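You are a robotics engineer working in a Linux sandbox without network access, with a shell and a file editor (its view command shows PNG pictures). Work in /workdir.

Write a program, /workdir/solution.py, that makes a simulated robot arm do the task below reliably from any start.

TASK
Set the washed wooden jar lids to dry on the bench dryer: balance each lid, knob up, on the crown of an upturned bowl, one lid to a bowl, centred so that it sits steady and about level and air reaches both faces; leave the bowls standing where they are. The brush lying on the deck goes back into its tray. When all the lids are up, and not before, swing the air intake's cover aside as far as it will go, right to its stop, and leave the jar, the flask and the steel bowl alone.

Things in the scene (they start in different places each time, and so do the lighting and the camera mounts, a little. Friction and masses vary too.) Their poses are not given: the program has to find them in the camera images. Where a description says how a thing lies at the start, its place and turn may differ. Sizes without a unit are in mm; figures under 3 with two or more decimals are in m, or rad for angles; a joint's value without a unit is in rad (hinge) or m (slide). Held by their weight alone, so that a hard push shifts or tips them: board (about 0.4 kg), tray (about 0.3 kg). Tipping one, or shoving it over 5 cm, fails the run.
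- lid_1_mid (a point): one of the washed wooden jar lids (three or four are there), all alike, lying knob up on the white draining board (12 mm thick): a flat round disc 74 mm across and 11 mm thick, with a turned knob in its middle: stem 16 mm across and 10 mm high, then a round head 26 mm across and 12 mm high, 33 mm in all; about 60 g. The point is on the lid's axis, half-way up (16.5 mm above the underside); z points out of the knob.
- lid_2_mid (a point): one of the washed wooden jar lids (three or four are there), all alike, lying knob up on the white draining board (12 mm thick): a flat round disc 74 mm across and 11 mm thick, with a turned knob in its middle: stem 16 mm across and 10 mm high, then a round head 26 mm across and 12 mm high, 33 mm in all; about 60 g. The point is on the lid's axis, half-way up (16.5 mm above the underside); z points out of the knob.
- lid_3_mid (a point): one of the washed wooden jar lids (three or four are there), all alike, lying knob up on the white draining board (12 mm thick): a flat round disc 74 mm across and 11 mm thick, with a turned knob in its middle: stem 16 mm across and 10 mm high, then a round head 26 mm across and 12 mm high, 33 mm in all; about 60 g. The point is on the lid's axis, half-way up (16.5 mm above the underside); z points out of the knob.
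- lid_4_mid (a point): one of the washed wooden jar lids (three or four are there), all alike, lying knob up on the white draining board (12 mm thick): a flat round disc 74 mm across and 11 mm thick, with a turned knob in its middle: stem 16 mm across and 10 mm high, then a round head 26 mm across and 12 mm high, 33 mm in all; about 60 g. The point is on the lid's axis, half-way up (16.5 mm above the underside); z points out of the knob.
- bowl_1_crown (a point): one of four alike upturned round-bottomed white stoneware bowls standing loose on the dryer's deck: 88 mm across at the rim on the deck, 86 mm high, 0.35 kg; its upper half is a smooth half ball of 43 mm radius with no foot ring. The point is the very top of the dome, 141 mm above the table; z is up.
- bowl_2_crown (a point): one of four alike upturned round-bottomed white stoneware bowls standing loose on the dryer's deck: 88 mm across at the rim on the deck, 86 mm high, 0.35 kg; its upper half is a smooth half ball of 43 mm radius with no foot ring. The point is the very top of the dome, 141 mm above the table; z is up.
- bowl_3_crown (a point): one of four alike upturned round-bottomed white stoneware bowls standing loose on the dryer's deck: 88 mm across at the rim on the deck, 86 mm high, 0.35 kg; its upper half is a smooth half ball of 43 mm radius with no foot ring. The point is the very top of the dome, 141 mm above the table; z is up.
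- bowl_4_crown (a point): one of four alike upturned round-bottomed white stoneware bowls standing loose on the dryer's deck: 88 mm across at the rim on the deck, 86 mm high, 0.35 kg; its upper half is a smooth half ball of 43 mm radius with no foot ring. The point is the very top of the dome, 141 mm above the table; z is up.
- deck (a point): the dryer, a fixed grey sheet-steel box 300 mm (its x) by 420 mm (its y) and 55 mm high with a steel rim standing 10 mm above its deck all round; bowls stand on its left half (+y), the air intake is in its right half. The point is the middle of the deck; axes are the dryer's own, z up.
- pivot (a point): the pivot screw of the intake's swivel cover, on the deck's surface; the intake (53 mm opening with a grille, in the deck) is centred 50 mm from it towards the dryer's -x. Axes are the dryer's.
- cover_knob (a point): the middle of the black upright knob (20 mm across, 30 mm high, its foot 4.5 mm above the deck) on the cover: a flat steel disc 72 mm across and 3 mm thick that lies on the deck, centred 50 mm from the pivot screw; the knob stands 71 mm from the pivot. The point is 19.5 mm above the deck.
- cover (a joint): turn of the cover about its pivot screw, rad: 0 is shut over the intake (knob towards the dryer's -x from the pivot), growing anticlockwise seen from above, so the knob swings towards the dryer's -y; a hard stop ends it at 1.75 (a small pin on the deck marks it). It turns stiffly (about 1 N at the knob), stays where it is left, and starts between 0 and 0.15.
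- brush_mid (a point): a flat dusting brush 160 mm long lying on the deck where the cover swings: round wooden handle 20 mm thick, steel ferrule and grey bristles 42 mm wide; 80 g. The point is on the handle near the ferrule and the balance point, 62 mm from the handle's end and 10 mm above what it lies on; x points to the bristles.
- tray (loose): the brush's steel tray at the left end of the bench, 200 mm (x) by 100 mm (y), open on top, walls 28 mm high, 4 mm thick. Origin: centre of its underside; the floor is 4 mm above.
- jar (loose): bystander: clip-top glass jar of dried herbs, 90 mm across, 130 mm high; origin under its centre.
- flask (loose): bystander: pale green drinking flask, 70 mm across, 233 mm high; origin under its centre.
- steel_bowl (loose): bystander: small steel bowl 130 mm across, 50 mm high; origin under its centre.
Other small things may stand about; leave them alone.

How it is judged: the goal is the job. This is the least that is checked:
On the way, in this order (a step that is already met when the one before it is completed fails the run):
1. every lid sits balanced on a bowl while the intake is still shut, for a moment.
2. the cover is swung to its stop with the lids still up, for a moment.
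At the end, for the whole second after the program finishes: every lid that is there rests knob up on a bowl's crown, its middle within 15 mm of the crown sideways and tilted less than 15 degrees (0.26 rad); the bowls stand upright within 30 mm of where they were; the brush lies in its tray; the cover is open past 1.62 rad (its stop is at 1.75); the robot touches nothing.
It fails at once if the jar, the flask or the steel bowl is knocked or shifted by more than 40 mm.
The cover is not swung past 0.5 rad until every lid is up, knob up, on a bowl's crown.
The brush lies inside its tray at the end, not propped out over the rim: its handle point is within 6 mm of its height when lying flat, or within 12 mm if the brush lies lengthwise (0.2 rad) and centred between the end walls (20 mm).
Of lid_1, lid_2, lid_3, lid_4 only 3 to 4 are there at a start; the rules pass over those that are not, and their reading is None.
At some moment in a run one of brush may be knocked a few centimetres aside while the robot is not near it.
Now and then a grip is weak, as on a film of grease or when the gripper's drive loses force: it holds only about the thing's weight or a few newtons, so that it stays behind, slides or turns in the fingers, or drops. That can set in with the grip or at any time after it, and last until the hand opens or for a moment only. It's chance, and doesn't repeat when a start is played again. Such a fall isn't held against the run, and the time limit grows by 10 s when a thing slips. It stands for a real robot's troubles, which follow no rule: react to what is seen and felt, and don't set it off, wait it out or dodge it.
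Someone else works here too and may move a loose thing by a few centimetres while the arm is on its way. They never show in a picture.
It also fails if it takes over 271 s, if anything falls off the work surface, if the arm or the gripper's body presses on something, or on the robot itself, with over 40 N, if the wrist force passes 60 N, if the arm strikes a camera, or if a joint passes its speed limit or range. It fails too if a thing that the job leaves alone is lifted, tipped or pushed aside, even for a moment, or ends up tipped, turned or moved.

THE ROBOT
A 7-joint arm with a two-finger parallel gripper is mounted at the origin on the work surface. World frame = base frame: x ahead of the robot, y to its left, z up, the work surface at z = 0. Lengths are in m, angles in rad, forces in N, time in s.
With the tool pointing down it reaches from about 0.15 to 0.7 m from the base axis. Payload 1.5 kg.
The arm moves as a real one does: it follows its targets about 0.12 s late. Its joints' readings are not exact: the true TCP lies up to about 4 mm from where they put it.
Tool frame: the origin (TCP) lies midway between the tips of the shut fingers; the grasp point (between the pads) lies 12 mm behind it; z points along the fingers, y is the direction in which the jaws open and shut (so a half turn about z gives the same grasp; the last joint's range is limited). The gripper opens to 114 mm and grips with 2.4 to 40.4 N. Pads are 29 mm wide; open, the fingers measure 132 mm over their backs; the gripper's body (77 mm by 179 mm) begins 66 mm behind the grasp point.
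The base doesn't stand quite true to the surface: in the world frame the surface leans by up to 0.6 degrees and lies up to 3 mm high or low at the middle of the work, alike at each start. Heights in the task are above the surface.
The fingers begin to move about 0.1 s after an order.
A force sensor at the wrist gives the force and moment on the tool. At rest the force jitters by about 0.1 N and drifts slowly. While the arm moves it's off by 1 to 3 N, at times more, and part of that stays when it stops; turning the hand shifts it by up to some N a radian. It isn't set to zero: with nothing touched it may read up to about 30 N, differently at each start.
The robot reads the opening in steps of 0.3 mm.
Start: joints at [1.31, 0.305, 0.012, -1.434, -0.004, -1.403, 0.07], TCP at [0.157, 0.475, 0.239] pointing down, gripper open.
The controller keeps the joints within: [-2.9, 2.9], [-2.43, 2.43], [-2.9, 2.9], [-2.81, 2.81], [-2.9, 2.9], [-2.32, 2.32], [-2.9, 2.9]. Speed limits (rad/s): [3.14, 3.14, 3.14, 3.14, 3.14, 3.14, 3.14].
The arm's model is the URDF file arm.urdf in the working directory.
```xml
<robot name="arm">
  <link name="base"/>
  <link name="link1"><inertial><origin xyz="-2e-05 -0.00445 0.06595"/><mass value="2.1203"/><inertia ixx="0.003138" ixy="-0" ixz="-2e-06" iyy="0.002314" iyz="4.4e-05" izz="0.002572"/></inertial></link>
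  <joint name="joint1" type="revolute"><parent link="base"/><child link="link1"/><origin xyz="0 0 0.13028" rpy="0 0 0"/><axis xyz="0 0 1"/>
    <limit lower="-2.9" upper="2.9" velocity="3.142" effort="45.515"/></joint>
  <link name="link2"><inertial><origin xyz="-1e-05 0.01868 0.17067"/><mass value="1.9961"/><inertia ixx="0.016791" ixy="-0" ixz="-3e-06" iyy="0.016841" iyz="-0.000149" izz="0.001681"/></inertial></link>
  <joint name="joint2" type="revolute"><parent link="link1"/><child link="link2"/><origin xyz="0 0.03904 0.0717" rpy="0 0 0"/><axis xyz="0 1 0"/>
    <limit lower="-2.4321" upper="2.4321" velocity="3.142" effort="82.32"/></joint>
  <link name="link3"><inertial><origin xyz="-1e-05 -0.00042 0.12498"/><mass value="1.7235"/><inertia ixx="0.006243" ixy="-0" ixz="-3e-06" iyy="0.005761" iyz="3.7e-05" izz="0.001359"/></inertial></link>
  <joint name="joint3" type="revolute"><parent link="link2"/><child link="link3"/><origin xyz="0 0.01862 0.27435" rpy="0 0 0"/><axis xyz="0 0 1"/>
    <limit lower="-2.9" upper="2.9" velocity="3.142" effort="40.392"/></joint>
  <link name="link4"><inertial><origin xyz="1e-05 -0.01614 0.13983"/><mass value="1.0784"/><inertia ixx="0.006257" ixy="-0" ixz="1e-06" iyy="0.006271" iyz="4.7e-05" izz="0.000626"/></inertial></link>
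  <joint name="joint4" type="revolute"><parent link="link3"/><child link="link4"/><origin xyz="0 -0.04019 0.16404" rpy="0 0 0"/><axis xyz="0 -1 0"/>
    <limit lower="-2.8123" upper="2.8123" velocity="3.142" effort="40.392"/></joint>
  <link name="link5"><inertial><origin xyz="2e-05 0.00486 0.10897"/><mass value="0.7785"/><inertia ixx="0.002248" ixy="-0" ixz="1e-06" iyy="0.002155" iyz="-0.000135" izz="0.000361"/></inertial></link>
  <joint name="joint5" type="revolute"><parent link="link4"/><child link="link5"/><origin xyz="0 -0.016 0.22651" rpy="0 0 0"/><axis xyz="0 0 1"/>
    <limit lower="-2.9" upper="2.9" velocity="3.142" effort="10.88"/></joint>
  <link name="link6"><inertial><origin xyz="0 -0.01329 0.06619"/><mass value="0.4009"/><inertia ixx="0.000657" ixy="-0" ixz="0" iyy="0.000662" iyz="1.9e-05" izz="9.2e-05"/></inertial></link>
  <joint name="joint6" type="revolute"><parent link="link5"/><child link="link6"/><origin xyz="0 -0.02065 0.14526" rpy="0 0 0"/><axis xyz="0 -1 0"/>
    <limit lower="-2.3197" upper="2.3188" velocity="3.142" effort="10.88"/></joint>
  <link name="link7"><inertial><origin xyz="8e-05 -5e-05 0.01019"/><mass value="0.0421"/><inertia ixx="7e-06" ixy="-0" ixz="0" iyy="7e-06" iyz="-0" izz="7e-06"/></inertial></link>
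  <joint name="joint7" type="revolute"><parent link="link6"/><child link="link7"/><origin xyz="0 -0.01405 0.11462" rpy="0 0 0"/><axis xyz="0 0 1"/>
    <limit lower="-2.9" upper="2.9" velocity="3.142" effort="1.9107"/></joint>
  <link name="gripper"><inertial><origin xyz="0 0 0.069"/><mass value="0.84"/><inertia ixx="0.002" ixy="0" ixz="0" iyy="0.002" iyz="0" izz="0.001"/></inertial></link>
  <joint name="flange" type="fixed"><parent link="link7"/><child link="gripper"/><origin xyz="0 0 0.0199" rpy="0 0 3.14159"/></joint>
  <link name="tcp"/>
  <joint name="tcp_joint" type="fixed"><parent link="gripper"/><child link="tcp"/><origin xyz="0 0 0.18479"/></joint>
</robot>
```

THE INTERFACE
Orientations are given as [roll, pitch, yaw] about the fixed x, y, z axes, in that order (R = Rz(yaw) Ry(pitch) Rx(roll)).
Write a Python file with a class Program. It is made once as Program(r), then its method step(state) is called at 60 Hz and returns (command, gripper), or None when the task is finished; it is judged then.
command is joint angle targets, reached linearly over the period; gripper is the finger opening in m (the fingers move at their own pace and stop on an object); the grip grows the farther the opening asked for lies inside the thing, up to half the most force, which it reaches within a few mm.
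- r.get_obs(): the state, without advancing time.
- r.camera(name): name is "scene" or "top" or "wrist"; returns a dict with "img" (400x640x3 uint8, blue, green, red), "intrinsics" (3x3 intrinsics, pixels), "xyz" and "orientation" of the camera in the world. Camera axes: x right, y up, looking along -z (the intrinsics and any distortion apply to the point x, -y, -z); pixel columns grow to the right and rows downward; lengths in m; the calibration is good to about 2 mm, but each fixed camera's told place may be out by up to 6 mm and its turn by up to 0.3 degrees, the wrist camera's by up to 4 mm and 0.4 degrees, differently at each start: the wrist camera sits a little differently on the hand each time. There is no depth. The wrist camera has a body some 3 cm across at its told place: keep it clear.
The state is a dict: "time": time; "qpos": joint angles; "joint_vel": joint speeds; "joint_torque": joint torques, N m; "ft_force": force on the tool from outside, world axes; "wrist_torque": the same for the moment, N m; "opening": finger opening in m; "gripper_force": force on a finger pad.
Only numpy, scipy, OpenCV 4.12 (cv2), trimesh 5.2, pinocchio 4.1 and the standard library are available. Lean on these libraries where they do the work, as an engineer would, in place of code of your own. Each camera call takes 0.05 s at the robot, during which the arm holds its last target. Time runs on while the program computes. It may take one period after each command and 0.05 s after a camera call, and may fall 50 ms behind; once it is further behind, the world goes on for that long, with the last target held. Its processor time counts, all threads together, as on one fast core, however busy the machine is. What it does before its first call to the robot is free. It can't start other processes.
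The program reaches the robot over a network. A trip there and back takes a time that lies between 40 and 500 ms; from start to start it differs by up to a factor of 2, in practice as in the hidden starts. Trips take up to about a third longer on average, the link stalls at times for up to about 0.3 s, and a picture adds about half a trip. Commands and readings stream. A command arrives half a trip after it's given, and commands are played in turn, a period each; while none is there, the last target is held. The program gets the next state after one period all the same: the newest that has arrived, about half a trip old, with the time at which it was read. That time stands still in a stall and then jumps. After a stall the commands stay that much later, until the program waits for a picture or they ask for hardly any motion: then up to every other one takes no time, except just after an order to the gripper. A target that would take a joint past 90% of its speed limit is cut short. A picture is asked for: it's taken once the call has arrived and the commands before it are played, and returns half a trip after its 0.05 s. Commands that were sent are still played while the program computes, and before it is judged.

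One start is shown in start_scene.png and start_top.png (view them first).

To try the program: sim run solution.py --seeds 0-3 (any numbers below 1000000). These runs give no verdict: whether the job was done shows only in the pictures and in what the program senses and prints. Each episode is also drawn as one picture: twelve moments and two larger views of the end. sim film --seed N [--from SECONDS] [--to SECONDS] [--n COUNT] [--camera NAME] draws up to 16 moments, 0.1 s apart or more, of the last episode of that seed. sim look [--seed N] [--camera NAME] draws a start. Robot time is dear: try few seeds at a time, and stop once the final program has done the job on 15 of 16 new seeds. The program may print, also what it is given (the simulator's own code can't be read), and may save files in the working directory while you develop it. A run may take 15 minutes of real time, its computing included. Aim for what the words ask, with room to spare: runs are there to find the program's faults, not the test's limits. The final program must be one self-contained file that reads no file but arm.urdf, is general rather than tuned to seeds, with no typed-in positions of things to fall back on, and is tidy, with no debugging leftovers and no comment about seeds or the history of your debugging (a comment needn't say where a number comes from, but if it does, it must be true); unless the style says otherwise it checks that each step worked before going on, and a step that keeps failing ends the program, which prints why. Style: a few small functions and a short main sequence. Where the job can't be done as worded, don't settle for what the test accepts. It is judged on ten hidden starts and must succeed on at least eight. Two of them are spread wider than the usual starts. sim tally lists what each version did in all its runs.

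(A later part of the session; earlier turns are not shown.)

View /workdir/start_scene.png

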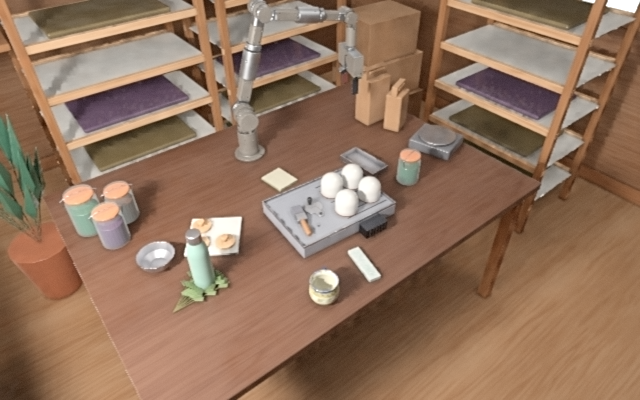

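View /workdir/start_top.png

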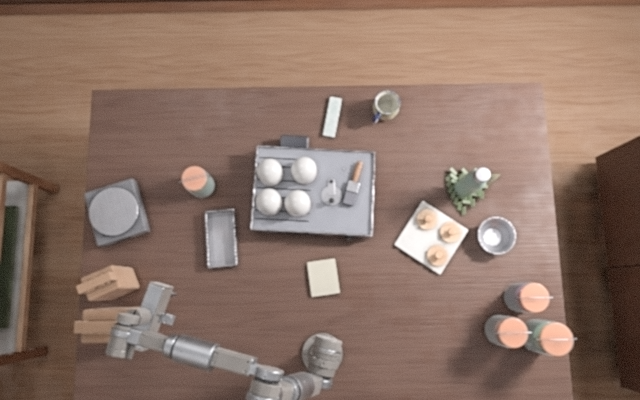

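```bash
cd /workdir; cat > solution.py <<'E'
"""Put the brush in its tray, balance the lids on the bowls, then open the air intake.

The fixed cameras give the layout; the wrist camera measures each thing just before it is
handled; heights are found by touch. Whatever takes time is a generator that yields once
per control period. Lengths are in m, angles in rad, forces in N.
"""
from collections import deque, namedtuple
from itertools import product

import cv2
import numpy as np
import pinocchio as pin
from scipy.optimize import least_squares
from scipy.spatial.transform import Rotation

RATE = 60
BOARD_Z, TRAY_FLOOR_Z, TRAY_RIM_Z, DECK_Z, CROWN_Z = 0.012, 0.004, 0.028, 0.055, 0.141
BOWL_R, LID_R, LID_THICK, LID_HEIGHT, LID_KNOB = 0.043, 0.037, 0.011, 0.033, 0.026
COVER_ARM, COVER_STOP, COVER_KNOB, COVER_KNOB_Z = 0.071, 1.75, 0.020, 0.0895
BRUSH_LENGTH, HANDLE_LENGTH, HANDLE_THICK = 0.160, 0.078, 0.020
JAR_R, JAR_Z, FLASK_R = 0.045, 0.130, 0.035
BRUSH_GRIP = 0.058      # from the handle's end: near the balance point, clear of the ferrule
TIP_GAP = 0.003         # left between the fingertips and the surface they have felt
TRAVEL_Z = 0.215        # a carried lid clears the lids that are up
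PARK = (0.15, 0.33, 0.25)   # out of the top camera's way

# Weights on the Lab channels, each making one material stand out.
LIGHT, WOOD, STEEL, GLAZE = (1, 0, 0), (0, 0, 3), (0, -1, -3), (1, 0, 3)
ORANGE, GREEN = (0, 3, 1), (0, -1, -0.5)

Hit = namedtuple("Hit", "score xy turn")


class Miss(Exception):
    """A step did not work."""


def require(ok, why):
    if not ok:
        raise Miss(why)


# ---------------------------------------------------------------- geometry

def unit(angle):
    return np.stack([np.cos(angle), np.sin(angle)], -1)


def turned(points, angle):
    return np.asarray(points) @ np.array([unit(angle), unit(angle + np.pi / 2)])


def bearing(v):
    return np.arctan2(v[1], v[0])


def wrap(angle, period=2 * np.pi):
    return (angle + period / 2) % period - period / 2


def apart(a, b):
    return np.hypot(a[0] - b[0], a[1] - b[1])


def circle(radius, x=0.0, n=32):
    """An outline: an array of (point, outward normal) pairs."""
    normals = unit(np.arange(n) * 2 * np.pi / n)
    return np.stack([radius * normals + (x, 0), normals], 1)


def rectangle(length, width, x=0.0, n=48):
    def along(side):
        return np.linspace(-0.42, 0.42, round(n / 2 * side / (length + width))) * side
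    return np.array([[(x + t, s * width / 2), (0, s)] for s in (-1, 1) for t in along(length)] +
                    [[(x + s * length / 2, t), (s, 0)] for s in (-1, 1) for t in along(width)])


def lathe(profile):
    """Surface points of the upright solid with this (radius, height) profile."""
    return np.vstack([np.c_[circle(r, n=90)[:, 0], np.full(90, z)] for r, z in profile])


# Both have their origin at the middle of their top.
LID_DISC = lathe([(LID_R, 0), (LID_R, -LID_THICK)])
BOWL_BALL = lathe(BOWL_R * (unit(np.linspace(-0.6, 1.0, 30)) - (0, 1)))


def clearance(xy, yaw, obstacles):
    """Gap seen from above between the hand with its camera and (centre, radius) obstacles."""
    gaps = []
    for centre, radius in obstacles:
        p = turned(centre - xy, -yaw)
        body = np.linalg.norm(np.maximum(np.abs(p) - (0.039, 0.090), 0))
        gaps.append(min(body, apart(p, (0.073, -0.012)) - 0.025) - radius)
    return min(gaps)


# ---------------------------------------------------------------- vision

class View:
    """One picture with its camera; mount_error corrects the told place, in camera axes."""

    def __init__(self, shot, mount_error=(0, 0, 0)):
        self.lab = cv2.cvtColor(shot["img"].astype(np.float32) / 255, cv2.COLOR_BGR2Lab)
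        self.K = np.asarray(shot["intrinsics"])
        self.R = Rotation.from_euler("xyz", shot["orientation"]).as_matrix() * (1, -1, -1)
        self.eye = shot["xyz"] + self.R @ mount_error

    def project(self, points):
        p = (points - self.eye) @ (self.R @ self.K.T)
        return p[..., :2] / p[..., 2:]

    def sample(self, colour, pixels):
        return cv2.remap(self.lab @ np.float32(colour), pixels.astype(np.float32), None,
                         cv2.INTER_CUBIC, borderMode=cv2.BORDER_REPLICATE)

    def relevel(self, xy, z, new_z):
        """Where the line of sight through a point at height z meets height new_z."""
        return self.eye[:2] + (xy - self.eye[:2]) * (self.eye[2] - new_z) / (self.eye[2] - z)

    def plan(self, colour, near, z, reach, cell):
        """The picture redrawn on a level square grid, and the grid's xy."""
        ticks = np.arange(-round(reach / cell), round(reach / cell) + 1) * cell
        grid = np.stack(np.meshgrid(near[0] + ticks, near[1] + ticks, z, indexing="ij"), -1)[:, :, 0]
        return self.sample(colour, self.project(grid)), grid[..., :2]

    def find_all(self, outline, colour, near, z, reach, turns=(0.0,), count=1, signed=True):
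        """The best places of a level outline; a score of 1 means sharp edges all round.

        If signed, the colour must be stronger inside the outline than outside it.
        """
        cell = 0.8 * (self.eye[2] - z) / self.K[0, 0]
        pad = int(np.linalg.norm(outline[:, 0], axis=1).max() / cell) + 2
        image, grid = self.plan(colour, near, z, reach + pad * cell, cell)
        slope = -np.array(np.gradient(cv2.GaussianBlur(image, (0, 0), 1.0)))
        slope /= np.hypot(*slope) + 1.5
        grid = grid[pad:-pad, pad:-pad]
        size = len(grid)
        scores = np.zeros((len(turns), size, size), np.float32)
        for score, turn in zip(scores, turns):
            for (x, y), (nx, ny) in turned(outline, turn).tolist():
                i, j = pad + round(x / cell), pad + round(y / cell)
                across = nx * slope[0, i:i + size, j:j + size] + ny * slope[1, i:i + size, j:j + size]
                score += across if signed else np.abs(across)
        best, hits = scores.max(0) / len(outline), []
        for _ in range(count):
            i, j = np.unravel_index(best.argmax(), best.shape)
            hits.append(Hit(best[i, j], grid[i, j], turns[scores[:, i, j].argmax()]))
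            cv2.circle(best, (int(j), int(i)), int(0.05 / cell), -1, cv2.FILLED)
        return hits

    def find(self, *args, **kwargs):
        return self.find_all(*args, **kwargs)[0]

    def fit(self, solid, colour, pos):
        """Fit a convex solid's silhouette; returns its position and the share of it seen."""
        for window in (9, 4, 2.5):
            pixels = self.project(solid + pos)
            rim = cv2.convexHull(pixels.astype(np.float32), returnPoints=False)[:, 0]
            normals = pixels[rim] - pixels.mean(0)
            normals /= np.linalg.norm(normals, axis=1, keepdims=True)
            steps = np.arange(-window - 2, window + 2.01, 0.2)
            rays = pixels[rim, None] + steps[:, None] * normals[:, None]
            profiles = cv2.GaussianBlur(self.sample(colour, rays), (21, 1), 3.5)
            drop = -np.gradient(profiles, 0.2, axis=1)[:, 10:-10]
            edges = rays[np.arange(len(rim)), drop.argmax(1) + 10]
            sharp = drop.max(1) > 3

            def misfit(p):
                return sharp * np.sum((self.project(solid[rim] + p) - edges) * normals, 1)
            pos = least_squares(misfit, pos, loss="cauchy", f_scale=window / 6, x_scale=1e-3).x
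        return pos, np.mean(sharp & (np.abs(misfit(pos)) < 1))


def find_lid(view, near, z, reach):
    """The middle of the top face of the lid's disc that is nearest to a place."""
    hits = [h for h in view.find_all(circle(LID_R), WOOD, near, z, reach, count=3) if h.score > 0.35]
    require(hits, "no lid where one was expected")
    pos, seen = view.fit(LID_DISC, WOOD, np.r_[min(hits, key=lambda h: apart(h.xy, near)).xy, z])
    require(seen > 0.35, "the lid's outline is unclear")
    return pos


def find_crown(view, near):
    hit = view.find(circle(BOWL_R), GLAZE, near, CROWN_Z - 0.85 * BOWL_R, 0.05)
    pos, seen = view.fit(BOWL_BALL, GLAZE, np.r_[hit.xy, CROWN_Z])
    require(seen > 0.5 and abs(pos[2] - CROWN_Z) < 0.02, "no bowl where one was expected")
    return pos


def find_brush(view, near, floor, reach):
    """The brush's grip point and the direction of its bristles."""
    z = floor + HANDLE_THICK / 2
    stick = rectangle(HANDLE_LENGTH, HANDLE_THICK, n=32)
    head = rectangle(BRUSH_LENGTH - HANDLE_LENGTH, 0.042, BRUSH_LENGTH / 2)
    hit = view.find(stick, WOOD, near, z, reach, np.arange(0, np.pi, 0.1))
    hit = view.find(stick, WOOD, hit.xy, z, 0.005, hit.turn + np.linspace(-0.1, 0.1, 15))
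    require(hit.score > 0.45, "no brush where it was expected")
    turn = view.find(head, LIGHT, hit.xy, z, 0.004, (hit.turn, hit.turn + np.pi), signed=False).turn
    return Hit(hit.score, hit.xy + (BRUSH_GRIP - HANDLE_LENGTH / 2) * unit(turn), turn)


def find_tray(view, near, reach):
    outline = rectangle(0.2, 0.1)
    hit = view.find(outline, STEEL, near, TRAY_RIM_Z, reach, np.arange(-1.57, 1.57, 0.06))
    hit = view.find(outline, STEEL, hit.xy, TRAY_RIM_Z, 0.01, hit.turn + np.linspace(-0.06, 0.06, 13))
    require(hit.score > 0.3, "the tray is not to be seen")
    return hit


def find_cover(view, near, reach, deck_turn):
    """The pivot, the knob and the cover's turn."""
    plate = np.vstack([circle(0.036, -0.05, 40), circle(0.007, n=12), circle(0.013, n=16)[np.r_[-4:5]]])
    z = DECK_Z + 0.005
    hit = view.find(plate, LIGHT, near, z, reach, deck_turn + np.arange(-0.1, 1.95, 0.04), signed=False)
    knob = view.find(circle(COVER_KNOB / 2), np.negative(LIGHT), hit.xy - COVER_ARM * unit(hit.turn),
                     COVER_KNOB_Z, 0.008)
    require(hit.score > 0.35 and knob.score > 0.4, "the cover is not to be seen")
    return hit.xy, knob.xy, wrap(bearing(hit.xy - knob.xy) - deck_turn)


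class Layout:
    """Where things are, as first seen by the fixed cameras and updated along the way."""

    def __init__(self, top, scene):
        self.deck = top.find(rectangle(0.3, 0.42, n=96), STEEL, (0.45, 0), DECK_Z + 0.005, 0.25,
                             np.arange(-0.5, 0.5, 0.01))
        require(self.deck.score > 0.35, "the dryer is not to be seen")
        self.tray = find_tray(top, self.on_deck(0, 0.42), 0.22)
        self.board = top.find(rectangle(0.2, 0.2), LIGHT, self.on_deck(-0.1, -0.45), BOARD_Z, 0.25,
                              np.arange(0, np.pi / 2, 0.04))
        self.bowls = [h.xy for h in top.find_all(circle(BOWL_R), GLAZE, self.on_deck(0, 0.105),
                                                 CROWN_Z - BOWL_R, 0.125, count=4)]
        jar = top.find(circle(JAR_R), ORANGE, self.tray.xy, JAR_Z, 0.25)
        self.tall = [(jar.xy, JAR_R), (self.find_flask(top, scene), FLASK_R)]
        self.clutter = []
        discs, sticks = self.discs(top), self.sticks(top)
        self.clutter = ([p for p in discs if self.floor(p) != BOARD_Z] +
                        [p for p in sticks if self.floor(p) == 0])
        self.lid_count = len(self.discs(top))
        require(self.lid_count in (3, 4), f"{self.lid_count} lids seen on the board")
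        self.brush = next((p for p in sticks if self.floor(p) == DECK_Z), None)

    def on_deck(self, x, y):
        return self.deck.xy + turned((x, y), self.deck.turn)

    def floor(self, xy):
        """Height of what a thing at xy lies on."""
        for place, half, z in ((self.deck, (0.15, 0.21), DECK_Z), (self.board, (0.1, 0.1), BOARD_Z),
                               (self.tray, (0.1, 0.05), TRAY_FLOOR_Z)):
            if np.all(np.abs(turned(xy - place.xy, -place.turn)) < half):
                return z
        return 0.0

    def find_flask(self, *views):
        """The place near the board that looks green at every height, in both pictures."""
        plans = [view.plan(GREEN, self.board.xy, z, 0.3, 0.004)
                 for view, z in product(views, np.linspace(0.03, 0.15, 5))]
        green = cv2.GaussianBlur(sum(image for image, _ in plans), (0, 0), 4)
        return plans[0][1].reshape(-1, 2)[green.argmax()]

    def wooden(self, top, outline, turns, height):
        """Wooden things of a shape anywhere on the bench, without those that are not the job's."""
        hits = top.find_all(outline, WOOD, self.on_deck(-0.1, -0.05), DECK_Z, 0.6, turns, count=16)
        places = [top.relevel(h.xy, DECK_Z, self.floor(h.xy) + height) for h in hits if h.score > 0.55]
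        return [p for p in places if all(apart(p, other) > 0.02 for other in self.clutter)]

    def discs(self, top):
        return self.wooden(top, circle(LID_R), (0.0,), LID_THICK)

    def sticks(self, top):
        return self.wooden(top, rectangle(HANDLE_LENGTH, HANDLE_THICK, n=24), np.arange(0, np.pi, 0.15),
                           HANDLE_THICK / 2)


# ---------------------------------------------------------------- the arm

class Arm:
    """Moves the hand, always pointing down. pos, yaw, q and opening are what is commanded."""

    def __init__(self, robot):
        self.model = pin.buildModelFromUrdf("arm.urdf")
        self.data, self.frame = self.model.createData(), self.model.getFrameId("tcp")
        self.robot = robot
        self.states = deque([robot.get_obs()], maxlen=15)
        self.q = np.array(self.states[-1]["qpos"])
        pose = self.pose(self.q)
        self.pos, self.yaw = pose.translation, bearing(pose.rotation[:, 0])
        self.opening = self.states[-1]["opening"]
        self.mount_error = np.zeros(3)

    def pose(self, q):
        pin.framesForwardKinematics(self.model, self.data, np.asarray(q))
        return self.data.oMf[self.frame].copy()

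    def felt(self, key, samples=3):
        return np.mean([state[key] for state in list(self.states)[-samples:]], 0)

    def aim(self, pos, yaw):
        """Set the joint targets for a nearby pose; the redundant third joint stays put."""
        self.pos, self.yaw = np.array(pos, float), yaw
        goal = pin.rpy.rpyToMatrix(np.pi, 0, float(yaw))
        for _ in range(2):
            pose = self.pose(self.q)
            error = np.r_[self.pos - pose.translation, pin.log3(goal @ pose.rotation.T)]
            J = pin.computeFrameJacobian(self.model, self.data, self.q, self.frame, pin.LOCAL_WORLD_ALIGNED)
            J[:, 2] = 0
            dq = J.T @ np.linalg.solve(J @ J.T + 1e-4 * np.eye(6), error)
            dq /= max(1, np.abs(dq).max() * RATE)
            self.q = np.clip(self.q + dq, self.model.lowerPositionLimit + 0.05,
                             self.model.upperPositionLimit - 0.05)

    def wait(self, seconds):
        for _ in range(round(seconds * RATE)):
            yield

    def move(self, pos, yaw=None, speed=0.2):
        """A smooth straight move that gives up if the hand runs into something."""
        start, start_yaw, rest = self.pos, self.yaw, self.felt("ft_force")
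        way, turn = pos - start, 0 if yaw is None else yaw - start_yaw
        length = np.linalg.norm(way)
        seconds = max(0.1, length / speed, 2.2 * np.sqrt(length), abs(turn) / 0.9)
        for u in np.linspace(0, 1, round(seconds * RATE))[1:]:
            s = u ** 3 * (10 - 15 * u + 6 * u ** 2)
            self.aim(start + s * way, start_yaw + s * turn)
            yield
            rising = way[2] > 0.9 * length
            require(rising or np.linalg.norm(self.felt("ft_force") - rest) < 15, "the hand ran into something")

    def to_height(self, z, speed=0.2):
        yield from self.move(np.r_[self.pos[:2], z], speed=speed)

    def travel(self, xy, yaw, z=TRAVEL_Z):
        require(0.15 < np.hypot(*xy[:2]) < 0.73, "a place is out of reach")
        if self.pos[2] < TRAVEL_Z - 0.001:
            yield from self.to_height(TRAVEL_Z)
        yield from self.move(np.r_[xy[:2], z], yaw)

    def touch_down(self, lowest, speed=0.008):
        """Sink until something pushes back, and stay at that height without pressing."""
        yield from self.wait(0.5)
        rest = self.felt("ft_force", 10)[2]
        while self.felt("ft_force")[2] - rest < 3.5:
            require(self.pos[2] > lowest, "felt nothing where a surface should be")
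            if self.states[-1]["time"] > self.states[-4]["time"]:      # hold while the link stalls
                self.aim(self.pos - (0, 0, speed / RATE), self.yaw)
            yield
        yield from self.to_height(self.pose(self.felt("qpos")).translation[2])

    def fingers(self, opening):
        seconds = 0.45 + abs(opening - self.felt("opening")) / 0.1
        self.opening = opening
        yield from self.wait(seconds)

    def holds(self, width):
        return self.opening < width and abs(self.felt("opening") - width) < 0.005

    def look(self):
        yield from self.wait(0.6)
        return View(self.robot.camera("wrist"), self.mount_error)

    def look_down_on(self, xy, yaw=0.0):
        """A wrist picture with the camera straight above xy."""
        yield from self.travel(xy[:2] - turned((0.073, -0.012), yaw), yaw)
        return (yield from self.look())

    def look_from_top(self):
        yield from self.travel(PARK, 0.0, PARK[2])
        return View(self.robot.camera("top"))


# ---------------------------------------------------------------- steps

def measure_crown(arm, layout, index, yaw):
    """A bowl's crown as seen from straight above, and the picture it was seen in."""
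    for _ in range(3):
        view = yield from arm.look_down_on(layout.bowls[index], yaw)
        crown = find_crown(view, layout.bowls[index])
        layout.bowls[index] = crown[:2]
        if apart(crown, view.eye) < 0.02:
            return crown, view
    raise Miss("a bowl does not stay in one place")


def calibrate(arm, layout):
    """A bowl seen with the hand half a turn apart shows how far the camera sits off."""
    index = np.argmin(np.linalg.norm(layout.bowls, axis=1))
    first, _ = yield from measure_crown(arm, layout, index, np.pi / 2)
    second, view = yield from measure_crown(arm, layout, index, -np.pi / 2)
    require(apart(first, second) < 0.02, "the two calibration views disagree")
    arm.mount_error = view.R.T @ ((first - second) * (0.5, 0.5, 0))


def grasp(arm, surface_z, width, name):
    """Feel for the surface beside a thing with the open fingers, then grip it just above that."""
    yield from arm.to_height(surface_z + 0.011, speed=0.05)
    yield from arm.touch_down(surface_z - 0.02)
    yield from arm.to_height(arm.pos[2] + TIP_GAP)
    yield from arm.fingers(width - 0.015)
    require(arm.holds(width), f"the fingers missed the {name}")
    yield from arm.to_height(arm.pos[2] + 0.025, speed=0.05)
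    yield from arm.wait(0.3)
    require(arm.holds(width), f"the {name} stayed behind")


def brush_is_stowed(arm, layout):
    view = yield from arm.look_down_on(layout.tray.xy)
    tray = layout.tray = find_tray(view, layout.tray.xy, 0.06)
    try:
        brush = find_brush(view, tray.xy, TRAY_FLOOR_Z, 0.08)
    except Miss:
        return False
    corners = turned([(-BRUSH_GRIP, 0), (BRUSH_LENGTH - BRUSH_GRIP, 0.02), (BRUSH_LENGTH - BRUSH_GRIP, -0.02)],
                     brush.turn)
    return np.all(np.abs(turned(brush.xy + corners - tray.xy, -tray.turn)) < (0.099, 0.049))


def pick_brush(arm, layout):
    """Returns +1 if the bristles then point along the hand's x axis, or else -1."""
    near, layout.brush = layout.brush, None
    if near is None:
        sticks = layout.sticks((yield from arm.look_from_top()))
        require(sticks, "the brush is not to be seen")
        near = sticks[0]
    floor = layout.floor(near)
    brush = find_brush((yield from arm.look_down_on(near)), near, floor, 0.08)
    yaw = wrap(brush.turn, np.pi)
    arm.opening = 0.07
    yield from arm.travel(brush.xy, yaw)
    yield from arm.to_height(floor + 0.06)
    again = find_brush((yield from arm.look()), brush.xy, floor, 0.04)
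    require(apart(again.xy, brush.xy) < 0.008, "the brush has moved")
    yield from arm.fingers(0.036)
    yield from grasp(arm, floor, HANDLE_THICK, "brush")
    return np.sign(np.cos(brush.turn - yaw))


def tray_pose(layout, side):
    """Hand place and yaw that lay the brush near the tray's middle and keep clear of the jar."""
    tray, options = layout.tray, []
    for flip, dx, dy in product((0, np.pi), (0, -0.006, 0.006), (0, -0.012, 0.012)):
        yaw = tray.turn + flip
        xy = tray.xy + turned((dx, dy), tray.turn) - side * (BRUSH_LENGTH / 2 - BRUSH_GRIP) * unit(yaw)
        if abs(yaw - bearing(xy)) < 2.75:
            merit = min(clearance(xy, yaw, layout.tall), 0.03) - 0.3 * np.hypot(dx, dy) - 0.001 * flip
            options.append(Hit(merit, xy, yaw))
    return max(options, key=lambda option: option.score)[1:]


def stow_brush(arm, layout):
    if (yield from brush_is_stowed(arm, layout)):
        return
    side = yield from pick_brush(arm, layout)
    for y in (-0.05, 0.2):      # round the bowls, not over them
        if layout.floor(arm.pos[:2]) != TRAY_FLOOR_Z and arm.pos[1] < layout.on_deck(-0.22, y)[1]:
            yield from arm.travel(layout.on_deck(-0.22, y), layout.tray.turn)
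    layout.tray = find_tray((yield from arm.look_down_on(layout.tray.xy, layout.tray.turn)), layout.tray.xy, 0.06)
    yield from arm.travel(*tray_pose(layout, side))
    require(arm.holds(HANDLE_THICK), "the brush dropped")
    yield from arm.to_height(TRAY_RIM_Z + 0.03)
    yield from arm.to_height(TRAY_FLOOR_Z + 0.014, speed=0.04)
    yield from arm.touch_down(TRAY_FLOOR_Z - 0.015)
    yield from arm.fingers(0.034)
    yield from arm.to_height(TRAY_RIM_Z + 0.03, speed=0.06)
    require((yield from brush_is_stowed(arm, layout)), "the brush is not lying in the tray")


def pick_lid(arm, layout, near, floor):
    lid = find_lid((yield from arm.look_down_on(near)), near, floor + LID_THICK, 0.07)
    yaws = bearing(lid) + np.linspace(-2.6, 2.6, 53)
    yaw = max(yaws, key=lambda a: min(clearance(lid[:2], a, layout.tall), 0.045) - 0.005 * abs(a))
    arm.opening = 0.09
    yield from arm.travel(lid, yaw)
    yield from arm.to_height(floor + LID_HEIGHT + 0.03)
    again = find_lid((yield from arm.look()), lid, lid[2], 0.02)
    require(apart(again, lid) < 0.007, "the lid has moved")
    yield from arm.fingers(0.048)
    yield from grasp(arm, floor + LID_THICK, LID_KNOB, "lid")


def place_lid(arm, layout, index):
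    """Set the held lid on a bowl; returns where it then lies, and how far that is off the crown."""
    crown, view = yield from measure_crown(arm, layout, index, 0.0)
    require(arm.holds(LID_KNOB), "the lid dropped")
    hang = find_lid(view, arm.pos, arm.pos[2] - TIP_GAP, 0.015) - arm.pos
    goal = crown + (0, 0, LID_THICK) - hang
    yield from arm.travel(goal, 0.0)
    yield from arm.to_height(goal[2] + 0.007, speed=0.06)
    require(arm.holds(LID_KNOB), "the lid dropped")
    yield from arm.touch_down(goal[2] - 0.015, speed=0.005)
    yield from arm.wait(0.3)
    yield from arm.fingers(0.05)
    lid = find_lid((yield from arm.look_down_on(crown)), crown, CROWN_Z + LID_THICK, 0.025)
    return lid[:2], apart(lid, crown)


def seat_lid(arm, layout, near, index):
    floor = layout.floor(near)
    for _ in range(3):
        yield from pick_lid(arm, layout, near, floor)
        near, off = yield from place_lid(arm, layout, index)
        if off < 0.005:
            return
        floor = CROWN_Z
    raise Miss("a lid will not sit centred")


def survey_lids(arm, layout):
    """The lids that are not up yet and the bare bowls, farthest bowl first."""
    top = yield from arm.look_from_top()
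    loose, bare = [], list(np.argsort([-bowl[0] - bowl[1] / 3 for bowl in layout.bowls]))
    for xy in layout.discs(top):
        raised = top.relevel(xy, layout.floor(xy) + LID_THICK, CROWN_Z + LID_THICK)
        under = [i for i in bare if apart(raised, layout.bowls[i]) < 0.025]
        if under:
            bare.remove(under[0])
        else:
            loose.append(xy)
    return loose, bare


def seat_lids(arm, layout):
    loose, bare = yield from survey_lids(arm, layout)
    for near, index in zip(loose, bare):
        yield from seat_lid(arm, layout, near, index)
    _, bare = yield from survey_lids(arm, layout)
    require(len(layout.bowls) - len(bare) == layout.lid_count, "not every lid is up")


def swing(arm, pivot, sweep):
    """Lead the gripped knob round the pivot, giving way radially, until the stop pushes back."""
    rest = arm.felt("ft_force", 10)
    angle, radius, yaw = bearing(arm.pos[:2] - pivot), apart(arm.pos, pivot), arm.yaw
    yield from arm.fingers(COVER_KNOB - 0.01)
    require(arm.holds(COVER_KNOB), "the fingers missed the cover's knob")
    done = 0.0
    while done < sweep + 0.1:
        outward, onward = turned((arm.felt("ft_force") - rest)[:2], -angle - done)
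        if onward < -7:
            break
        radius += np.clip(outward - np.clip(outward, -3, 3), -10, 10) * 0.0003 / RATE
        done += np.clip(min(0.1 + 2 * done, 1.5 * (sweep - done - 0.05)), 0.08, 0.5) / RATE
        arm.aim(np.r_[pivot + radius * unit(angle + done), arm.pos[2]], yaw + done)
        yield


def open_cover(arm, layout):
    near = layout.on_deck(0, -0.105)
    pivot, knob, _ = find_cover((yield from arm.look_down_on(near)), near, 0.1, layout.deck.turn)
    pivot, knob, turn = find_cover((yield from arm.look_down_on(knob, -np.pi / 2)), pivot, 0.015, layout.deck.turn)
    arm.opening = 0.04
    # With the jaws along the cover's arm, the narrow side of the hand faces the lids.
    yield from arm.travel(knob, layout.deck.turn + turn - np.pi / 2)
    yield from arm.to_height(COVER_KNOB_Z - 0.014, speed=0.07)
    yield from arm.wait(0.5)
    yield from swing(arm, pivot, COVER_STOP - turn)
    yield from arm.fingers(0.04)
    view = yield from arm.look_down_on(arm.pos)
    turn = find_cover(view, pivot, 0.015, layout.deck.turn)[2]
    require(turn > COVER_STOP - 0.06, f"the cover stopped at {turn:.2f} rad")


def attempt(step, arm, layout, tries):
    """Repeat a step until it works, letting go and backing off after each miss."""
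    for _ in range(tries):
        try:
            return (yield from step(arm, layout))
        except Miss as miss:
            print(f"{step.__name__}: {miss}")
            yield from arm.fingers(max(arm.felt("opening") + 0.01, 0.036))
            yield from arm.to_height(TRAVEL_Z, speed=0.1)
    raise Miss(f"{step.__name__} failed {tries} times")


def main(arm):
    try:
        layout = Layout(View(arm.robot.camera("top")), View(arm.robot.camera("scene")))
        yield from attempt(calibrate, arm, layout, 3)
        yield from attempt(stow_brush, arm, layout, 5)
        yield from attempt(seat_lids, arm, layout, 7)
        yield from attempt(open_cover, arm, layout, 4)
        yield from attempt(stow_brush, arm, layout, 3)      # in case it was knocked meanwhile
        print("Done.")
    except Miss as miss:
        print(f"Giving up: {miss}")


class Program:
    def __init__(self, r):
        cv2.setNumThreads(1)
        self.arm = Arm(r)
        self.job = main(self.arm)

    def step(self, state):
        self.arm.states.append(state)
        try:
            next(self.job)
        except StopIteration:
            return None
        return self.arm.q, self.arm.opening
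E
cat > dev/tail.py <<'E'

# ---- development logging
import pickle as _pk, time as _t
np.set_printoptions(precision=4,suppress=True,linewidth=200,legacy='1.25')
_L={'shots':[],'log':[],'ev':[]}; _now=[0]
def _fmt(x):
    if isinstance(x,View): return 'V%d'%x.n
    if isinstance(x,np.ndarray): return str((x*1e3).round(1))
    if isinstance(x,(tuple,list)): return '('+' '.join(map(_fmt,x))+')'
    if isinstance(x,(float,np.floating)): return '%.4f'%x
    return str(x)
def _ev(*a): _L['ev'].append('%.1f '%_now[0]+' '.join(map(_fmt,a)))
_print=print
def print(*a): _ev('PRINT',*a); _print('%.1f'%_now[0],*a)
_vi=View.__init__
def _init(s,shot,m=(0,0,0)):
    _vi(s,shot,m); s.n=len(_L['shots']); _L['shots'].append((_now[0],shot,np.array(m)))
View.__init__=_init
def _w(f):
    def g(*a,**k):
        r=f(*a,**k); _ev(f.__name__,*[x for x in a if isinstance(x,View)],r); return r
    return g
for _n in ['find_lid','find_crown','find_brush','find_tray','find_cover','tray_pose']: globals()[_n]=_w(globals()[_n])
View.fit=_w(View.fit); Layout.discs=_w(Layout.discs); Layout.sticks=_w(Layout.sticks)
def _wg(f):
    def g(arm,*a,**k):
        _ev('>',f.__name__,arm.pos); r=yield from f(arm,*a,**k); _ev('<',f.__name__,r,arm.pos,arm.yaw)
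        if f.__name__=='place_lid': _print('  placed',_fmt(r))
        if f.__name__=='calibrate': _ev(arm.mount_error,list(vars(a[0]).items()))
        return r
    g.__name__=f.__name__; return g
for _n in ['calibrate','place_lid','swing','survey_lids']: globals()[_n]=_wg(globals()[_n])
Arm.touch_down=_wg(Arm.touch_down)
_P=Program
class Program(_P):
    def step(s,st):
        _now[0]=st['time']
        try: r=_P.step(s,st)
        except Exception:
            import traceback; _print(traceback.format_exc()); r=None
        a=s.arm; _L['log'].append(np.r_[st['time'],a.pos,a.yaw,a.pose(st['qpos']).translation,st['ft_force'],st['opening'],st['gripper_force'],a.opening,st['wrist_torque']])
        if r is None or (st['time']>268 and not hasattr(s,'d')):
            s.d=1; n='dev/r%05d'%(_L['shots'][0][1]['img'].sum()%100000); _print(n)
            _pk.dump(_L,open(n+'.pkl','wb')); open(n+'.txt','w').write('\n'.join(_L['ev'])+'\n')
        return r
E
cat > dev/t1.py <<'E'
import sys,pickle,glob,time; sys.path.insert(0,'.')
from solution import *
np.set_printoptions(precision=4,suppress=True,linewidth=200,legacy='1.25')
cv2.setNumThreads(1)
for f in sorted(glob.glob('dev/probe_*.pkl')):
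    pics,log=pickle.load(open(f,'rb')); V=[View(c) for n,c,*_ in pics]
    t=time.time();L=Layout(V[0],V[1]); print(time.time()-t,vars(L))
    w=V[3:]
    print(find_tray(w[0],L.tray.xy,.06),find_tray(w[1],L.tray.xy,.06))
    for i in (1,2,5):
        t=time.time();print(find_brush(w[i],L.brush,DECK_Z,.08),find_cover(w[i],L.on_deck(0,-.105),.1,L.deck.turn),time.time()-t)
    for i in (1,2,3,4):
        b=min(L.bowls,key=lambda b:apart(b,w[i].eye)); p=find_crown(w[i],b); print(b,w[i].eye,w[i].fit(BOWL_BALL,GLAZE,p))
    for d in L.discs(V[0]):
        print(d,[w[i].fit(LID_DISC,WOOD,find_lid(w[i],d,.023,.05)) for i in (5,6)])
for i in range(1,13):
    c=dict(pics[0][1]); c['img']=cv2.imread(f'pics/look_{i}.png'); T=View(c); L=Layout(T,V[1])
    print(i,L.deck,L.tray,round(L.board.score,2),L.lid_count,L.brush,len(L.clutter))
    print('   ',np.array([h.score for h in T.find_all(circle(LID_R),WOOD,L.on_deck(-.1,-.05),DECK_Z,.6,count=10)]).round(2),np.array([h.score for h in T.find_all(rectangle(HANDLE_LENGTH, HANDLE_THICK, n=24),WOOD,L.on_deck(-.1,-.05),DECK_Z,.6,np.arange(0,3.14,.15),count=6)]).round(2))
E
python3 dev/t1.py
```

```text
0.41974663734436035 {'deck': Hit(score=0.6457238, xy=array([0.5491, 0.0661]), turn=0.10000000000000053), 'tray': Hit(score=0.72261566, xy=array([0.4624, 0.4756]), turn=1.3322676295501878e-15), 'board': Hit(score=0.85604066, xy=array([ 0.4804, -0.2983]), turn=0.28), 'bowls': [array([0.4874, 0.1194]), array([0.4767, 0.2137]), array([0.6141, 0.0978]), array([0.5952, 0.2272])], 'tall': [(array([0.6475, 0.4703]), 0.045), (array([ 0.5604, -0.4943]), 0.035)], 'clutter': [array([0.6759, 0.5017]), array([0.2713, 0.2274]), array([ 0.5685, -0.5795])], 'lid_count': 4, 'brush': array([ 0.4972, -0.0733])}
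Hit(score=0.6094313, xy=array([0.4613, 0.4701]), turn=0.020000000000001322) Hit(score=0.75858516, xy=array([0.459 , 0.4688]), turn=0.020000000000001322)
Hit(score=0.8156675, xy=array([ 0.5161, -0.08  ]), turn=-0.028571428571428567) (array([0.5917, 0.003 ]), array([ 0.5212, -0.0036]), -0.006677081544015362) 0.1164102554321289
Hit(score=0.7844834, xy=array([ 0.5153, -0.0791]), turn=0.0) (array([0.5923, 0.0035]), array([ 0.5218, -0.0035]), -0.0011275698044603821) 0.17227530479431152
Hit(score=0.8027077, xy=array([ 0.5143, -0.0793]), turn=-0.028571428571428567) (array([0.59 , 0.004]), array([ 0.5199, -0.0082]), 0.07162320353983587) 0.1462538242340088
[0.4874 0.1194] [0.4931 0.1089 0.4249] (array([0.4887, 0.1133, 0.1378]), 1.0)
[0.4874 0.1194] [0.5333 0.1088 0.3553] (array([0.4888, 0.1133, 0.139 ]), 0.9411764705882353)
[0.4767 0.2137] [0.4915 0.1732 0.3846] (array([0.4781, 0.2025, 0.1391]), 1.0)
[0.4874 0.1194] [0.4683 0.0667 0.3849] (array([0.4932, 0.1139, 0.1392]), 0.8846153846153846)
[ 0.4226 -0.2634] [(array([ 0.421 , -0.2778,  0.0089]), 0.9782608695652174), (array([ 0.4228, -0.2688,  0.0132]), 1.0)]
[ 0.5125 -0.2353] [(array([ 0.514 , -0.2485,  0.0109]), 0.9782608695652174), (array([ 0.5151, -0.2397,  0.0101]), 1.0)]
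[ 0.535  -0.3308] [(array([ 0.5369, -0.3492,  0.0059]), 0.967391304347826), (array([ 0.5367, -0.337 ,  0.0133]), 0.717391304347826)]
[ 0.4423 -0.3533] [(array([ 0.4433, -0.3724,  0.0056]), 0.9782608695652174), (array([ 0.4445, -0.3597,  0.0145]), 1.0)]
0.41690492630004883 {'deck': Hit(score=0.67581123, xy=array([0.5613, 0.0167]), turn=-0.08999999999999964), 'tray': Hit(score=0.6935789, xy=array([0.4603, 0.3161]), turn=-0.09999999999999878), 'board': Hit(score=0.8543181, xy=array([ 0.4812, -0.3425]), turn=0.32), 'bowls': [array([0.5271, 0.173 ]), array([0.5162, 0.0723]), array([0.6306, 0.1594]), array([0.6306, 0.045 ])], 'tall': [(array([0.6046, 0.3883]), 0.045), (array([ 0.5412, -0.5425]), 0.035)], 'clutter': [array([0.632, 0.413]), array([0.2548, 0.2103]), array([0.6322, 0.3932])], 'lid_count': 3, 'brush': array([ 0.4974, -0.1267])}
Hit(score=0.66536224, xy=array([0.457 , 0.3139]), turn=-0.09999999999999873) Hit(score=0.7776778, xy=array([0.4558, 0.3138]), turn=-0.09999999999999873)
Hit(score=0.82189864, xy=array([ 0.5138, -0.1214]), turn=0.2285714285714286) (array([ 0.588 , -0.0465]), array([ 0.5163, -0.0377]), -0.031574980214730264) 0.12172412872314453
Hit(score=0.7793785, xy=array([ 0.5135, -0.1219]), turn=0.2142857142857143) (array([ 0.5887, -0.0469]), array([ 0.5178, -0.0389]), -0.022208275603317063) 0.17412447929382324
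Hit(score=0.81983584, xy=array([ 0.5132, -0.1218]), turn=0.2142857142857143) (array([ 0.5859, -0.0474]), array([ 0.5159, -0.0424]), 0.01916509174032832) 0.14297747611999512
[0.5162 0.0723] [0.4931 0.1089 0.4249] (array([0.5131, 0.0719, 0.1398]), 0.92)
[0.5162 0.0723] [0.5332 0.1091 0.3553] (array([0.5132, 0.0716, 0.1402]), 0.8137254901960784)
[0.5271 0.173 ] [0.4915 0.1731 0.3846] (array([0.5268, 0.1729, 0.1403]), 0.92)
[0.5162 0.0723] [0.4683 0.0668 0.3849] (array([0.5144, 0.0763, 0.1401]), 0.92)
[ 0.5099 -0.2825] [(array([ 0.5102, -0.2893,  0.0103]), 0.967391304347826), (array([ 0.5101, -0.28  ,  0.014 ]), 1.0)]
[ 0.4162 -0.3109] [(array([ 0.4124, -0.3225,  0.005 ]), 0.9456521739130435), (array([ 0.4145, -0.3104,  0.0178]), 1.0)]
[ 0.5383 -0.3677] [(array([ 0.5397, -0.3749,  0.0098]), 0.9782608695652174), (array([ 0.5384, -0.365 ,  0.0194]), 0.6847826086956522)]
1 Hit(score=0.6713132, xy=array([0.5613, 0.0167]), turn=-0.08999999999999964) Hit(score=0.6926684, xy=array([0.4603, 0.3161]), turn=-0.09999999999999878) 0.85 3 [ 0.4974 -0.1267] 3
    [0.79 0.78 0.77 0.64 0.47 0.44 0.43 0.39 0.39 0.39] [0.77 0.67 0.59 0.54 0.52 0.52]
2 Hit(score=0.6283272, xy=array([0.5446, 0.0751]), turn=0.11000000000000054) Hit(score=0.7075469, xy=array([0.4617, 0.4897]), turn=1.3322676295501878e-15) 0.87 4 [ 0.4881 -0.0662] 3
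    [0.83 0.83 0.82 0.82 0.62 0.42 0.42 0.41 0.41 0.38] [0.78 0.72 0.57 0.54 0.53 0.51]
3 Hit(score=0.6334924, xy=array([ 0.5474, -0.0056]), turn=-0.05999999999999961) Hit(score=0.66226953, xy=array([0.5527, 0.3287]), turn=-0.03999999999999873) 0.89 3 [ 0.4765 -0.1492] 3
    [0.83 0.83 0.83 0.62 0.45 0.43 0.4  0.38 0.38 0.35] [0.79 0.7  0.55 0.51 0.49 0.49]
4 Hit(score=0.66062593, xy=array([0.5501, 0.0167]), turn=0.020000000000000462) Hit(score=0.69648796, xy=array([0.5417, 0.329 ]), turn=1.3322676295501878e-15) 0.78 4 [ 0.5219 -0.1379] 3
    [0.81 0.81 0.81 0.8  0.69 0.49 0.48 0.38 0.37 0.36] [0.75 0.68 0.58 0.55 0.55 0.54]
5 Hit(score=0.69654137, xy=array([0.5557, 0.0417]), turn=-0.05999999999999961) Hit(score=0.5060073, xy=array([0.4676, 0.679 ]), turn=0.31000000000000166) 0.81 4 [ 0.5292 -0.0938] 3
    [0.82 0.81 0.81 0.81 0.68 0.46 0.4  0.4  0.4  0.35] [0.75 0.7  0.56 0.48 0.48 0.48]
6 Hit(score=0.71464753, xy=array([0.5724, 0.0584]), turn=-0.009999999999999565) Hit(score=0.77488226, xy=array([0.4209, 0.3906]), turn=-0.03999999999999873) 0.81 3 [0.4621 0.0092] 3
    [0.81 0.81 0.81 0.67 0.44 0.41 0.4  0.39 0.39 0.39] [0.79 0.7  0.57 0.5  0.49 0.48]
7 Hit(score=0.5975365, xy=array([0.539 , 0.0306]), turn=-0.029999999999999583) Hit(score=0.65750474, xy=array([0.5318, 0.4759]), turn=0.05000000000000138) 0.82 4 [ 0.6027 -0.119 ] 3
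    [0.81 0.8  0.8  0.79 0.65 0.44 0.43 0.39 0.39 0.39] [0.76 0.69 0.61 0.53 0.53 0.51]
8 Hit(score=0.70607877, xy=array([0.5529, 0.0334]), turn=-0.05999999999999961) Hit(score=0.73531365, xy=array([0.4082, 0.4356]), turn=-0.049999999999998726) 0.87 3 [ 0.4737 -0.1132] 4
    [0.82 0.82 0.8  0.67 0.52 0.43 0.41 0.39 0.39 0.36] [0.76 0.66 0.6  0.56 0.53 0.5 ]
9 Hit(score=0.7106688, xy=array([0.5418, 0.0529]), turn=0.05000000000000049) Hit(score=0.7531619, xy=array([0.433 , 0.4072]), turn=-0.049999999999998726) 0.81 3 [ 0.5069 -0.091 ] 4
    [0.79 0.78 0.78 0.65 0.45 0.41 0.4  0.38 0.36 0.35] [0.76 0.67 0.59 0.55 0.53 0.51]
10 Hit(score=0.7076538, xy=array([0.5613, 0.0056]), turn=0.05000000000000049) Hit(score=0.7486315, xy=array([0.4015, 0.3203]), turn=-0.09999999999999878) 0.87 4 [ 0.5346 -0.1324] 3
    [0.8  0.79 0.79 0.79 0.7  0.45 0.43 0.42 0.38 0.38] [0.79 0.6  0.59 0.55 0.52 0.5 ]
11 Hit(score=0.6347095, xy=array([ 0.5752, -0.0111]), turn=-0.029999999999999583) Hit(score=0.7308669, xy=array([0.3641, 0.3266]), turn=1.3322676295501878e-15) 0.85 3 [ 0.5998 -0.1328] 3
    [0.82 0.81 0.81 0.71 0.46 0.44 0.41 0.41 0.36 0.35] [0.76 0.57 0.57 0.51 0.48 0.47]
12 Hit(score=0.69091314, xy=array([0.5474, 0.0111]), turn=-0.07999999999999963) Hit(score=0.68687606, xy=array([0.5328, 0.342 ]), turn=1.3808398868775384e-15) 0.81 3 [ 0.5838 -0.1416] 3
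    [0.82 0.81 0.81 0.68 0.49 0.4  0.39 0.39 0.38 0.37] [0.77 0.7  0.58 0.5  0.48 0.46]
```

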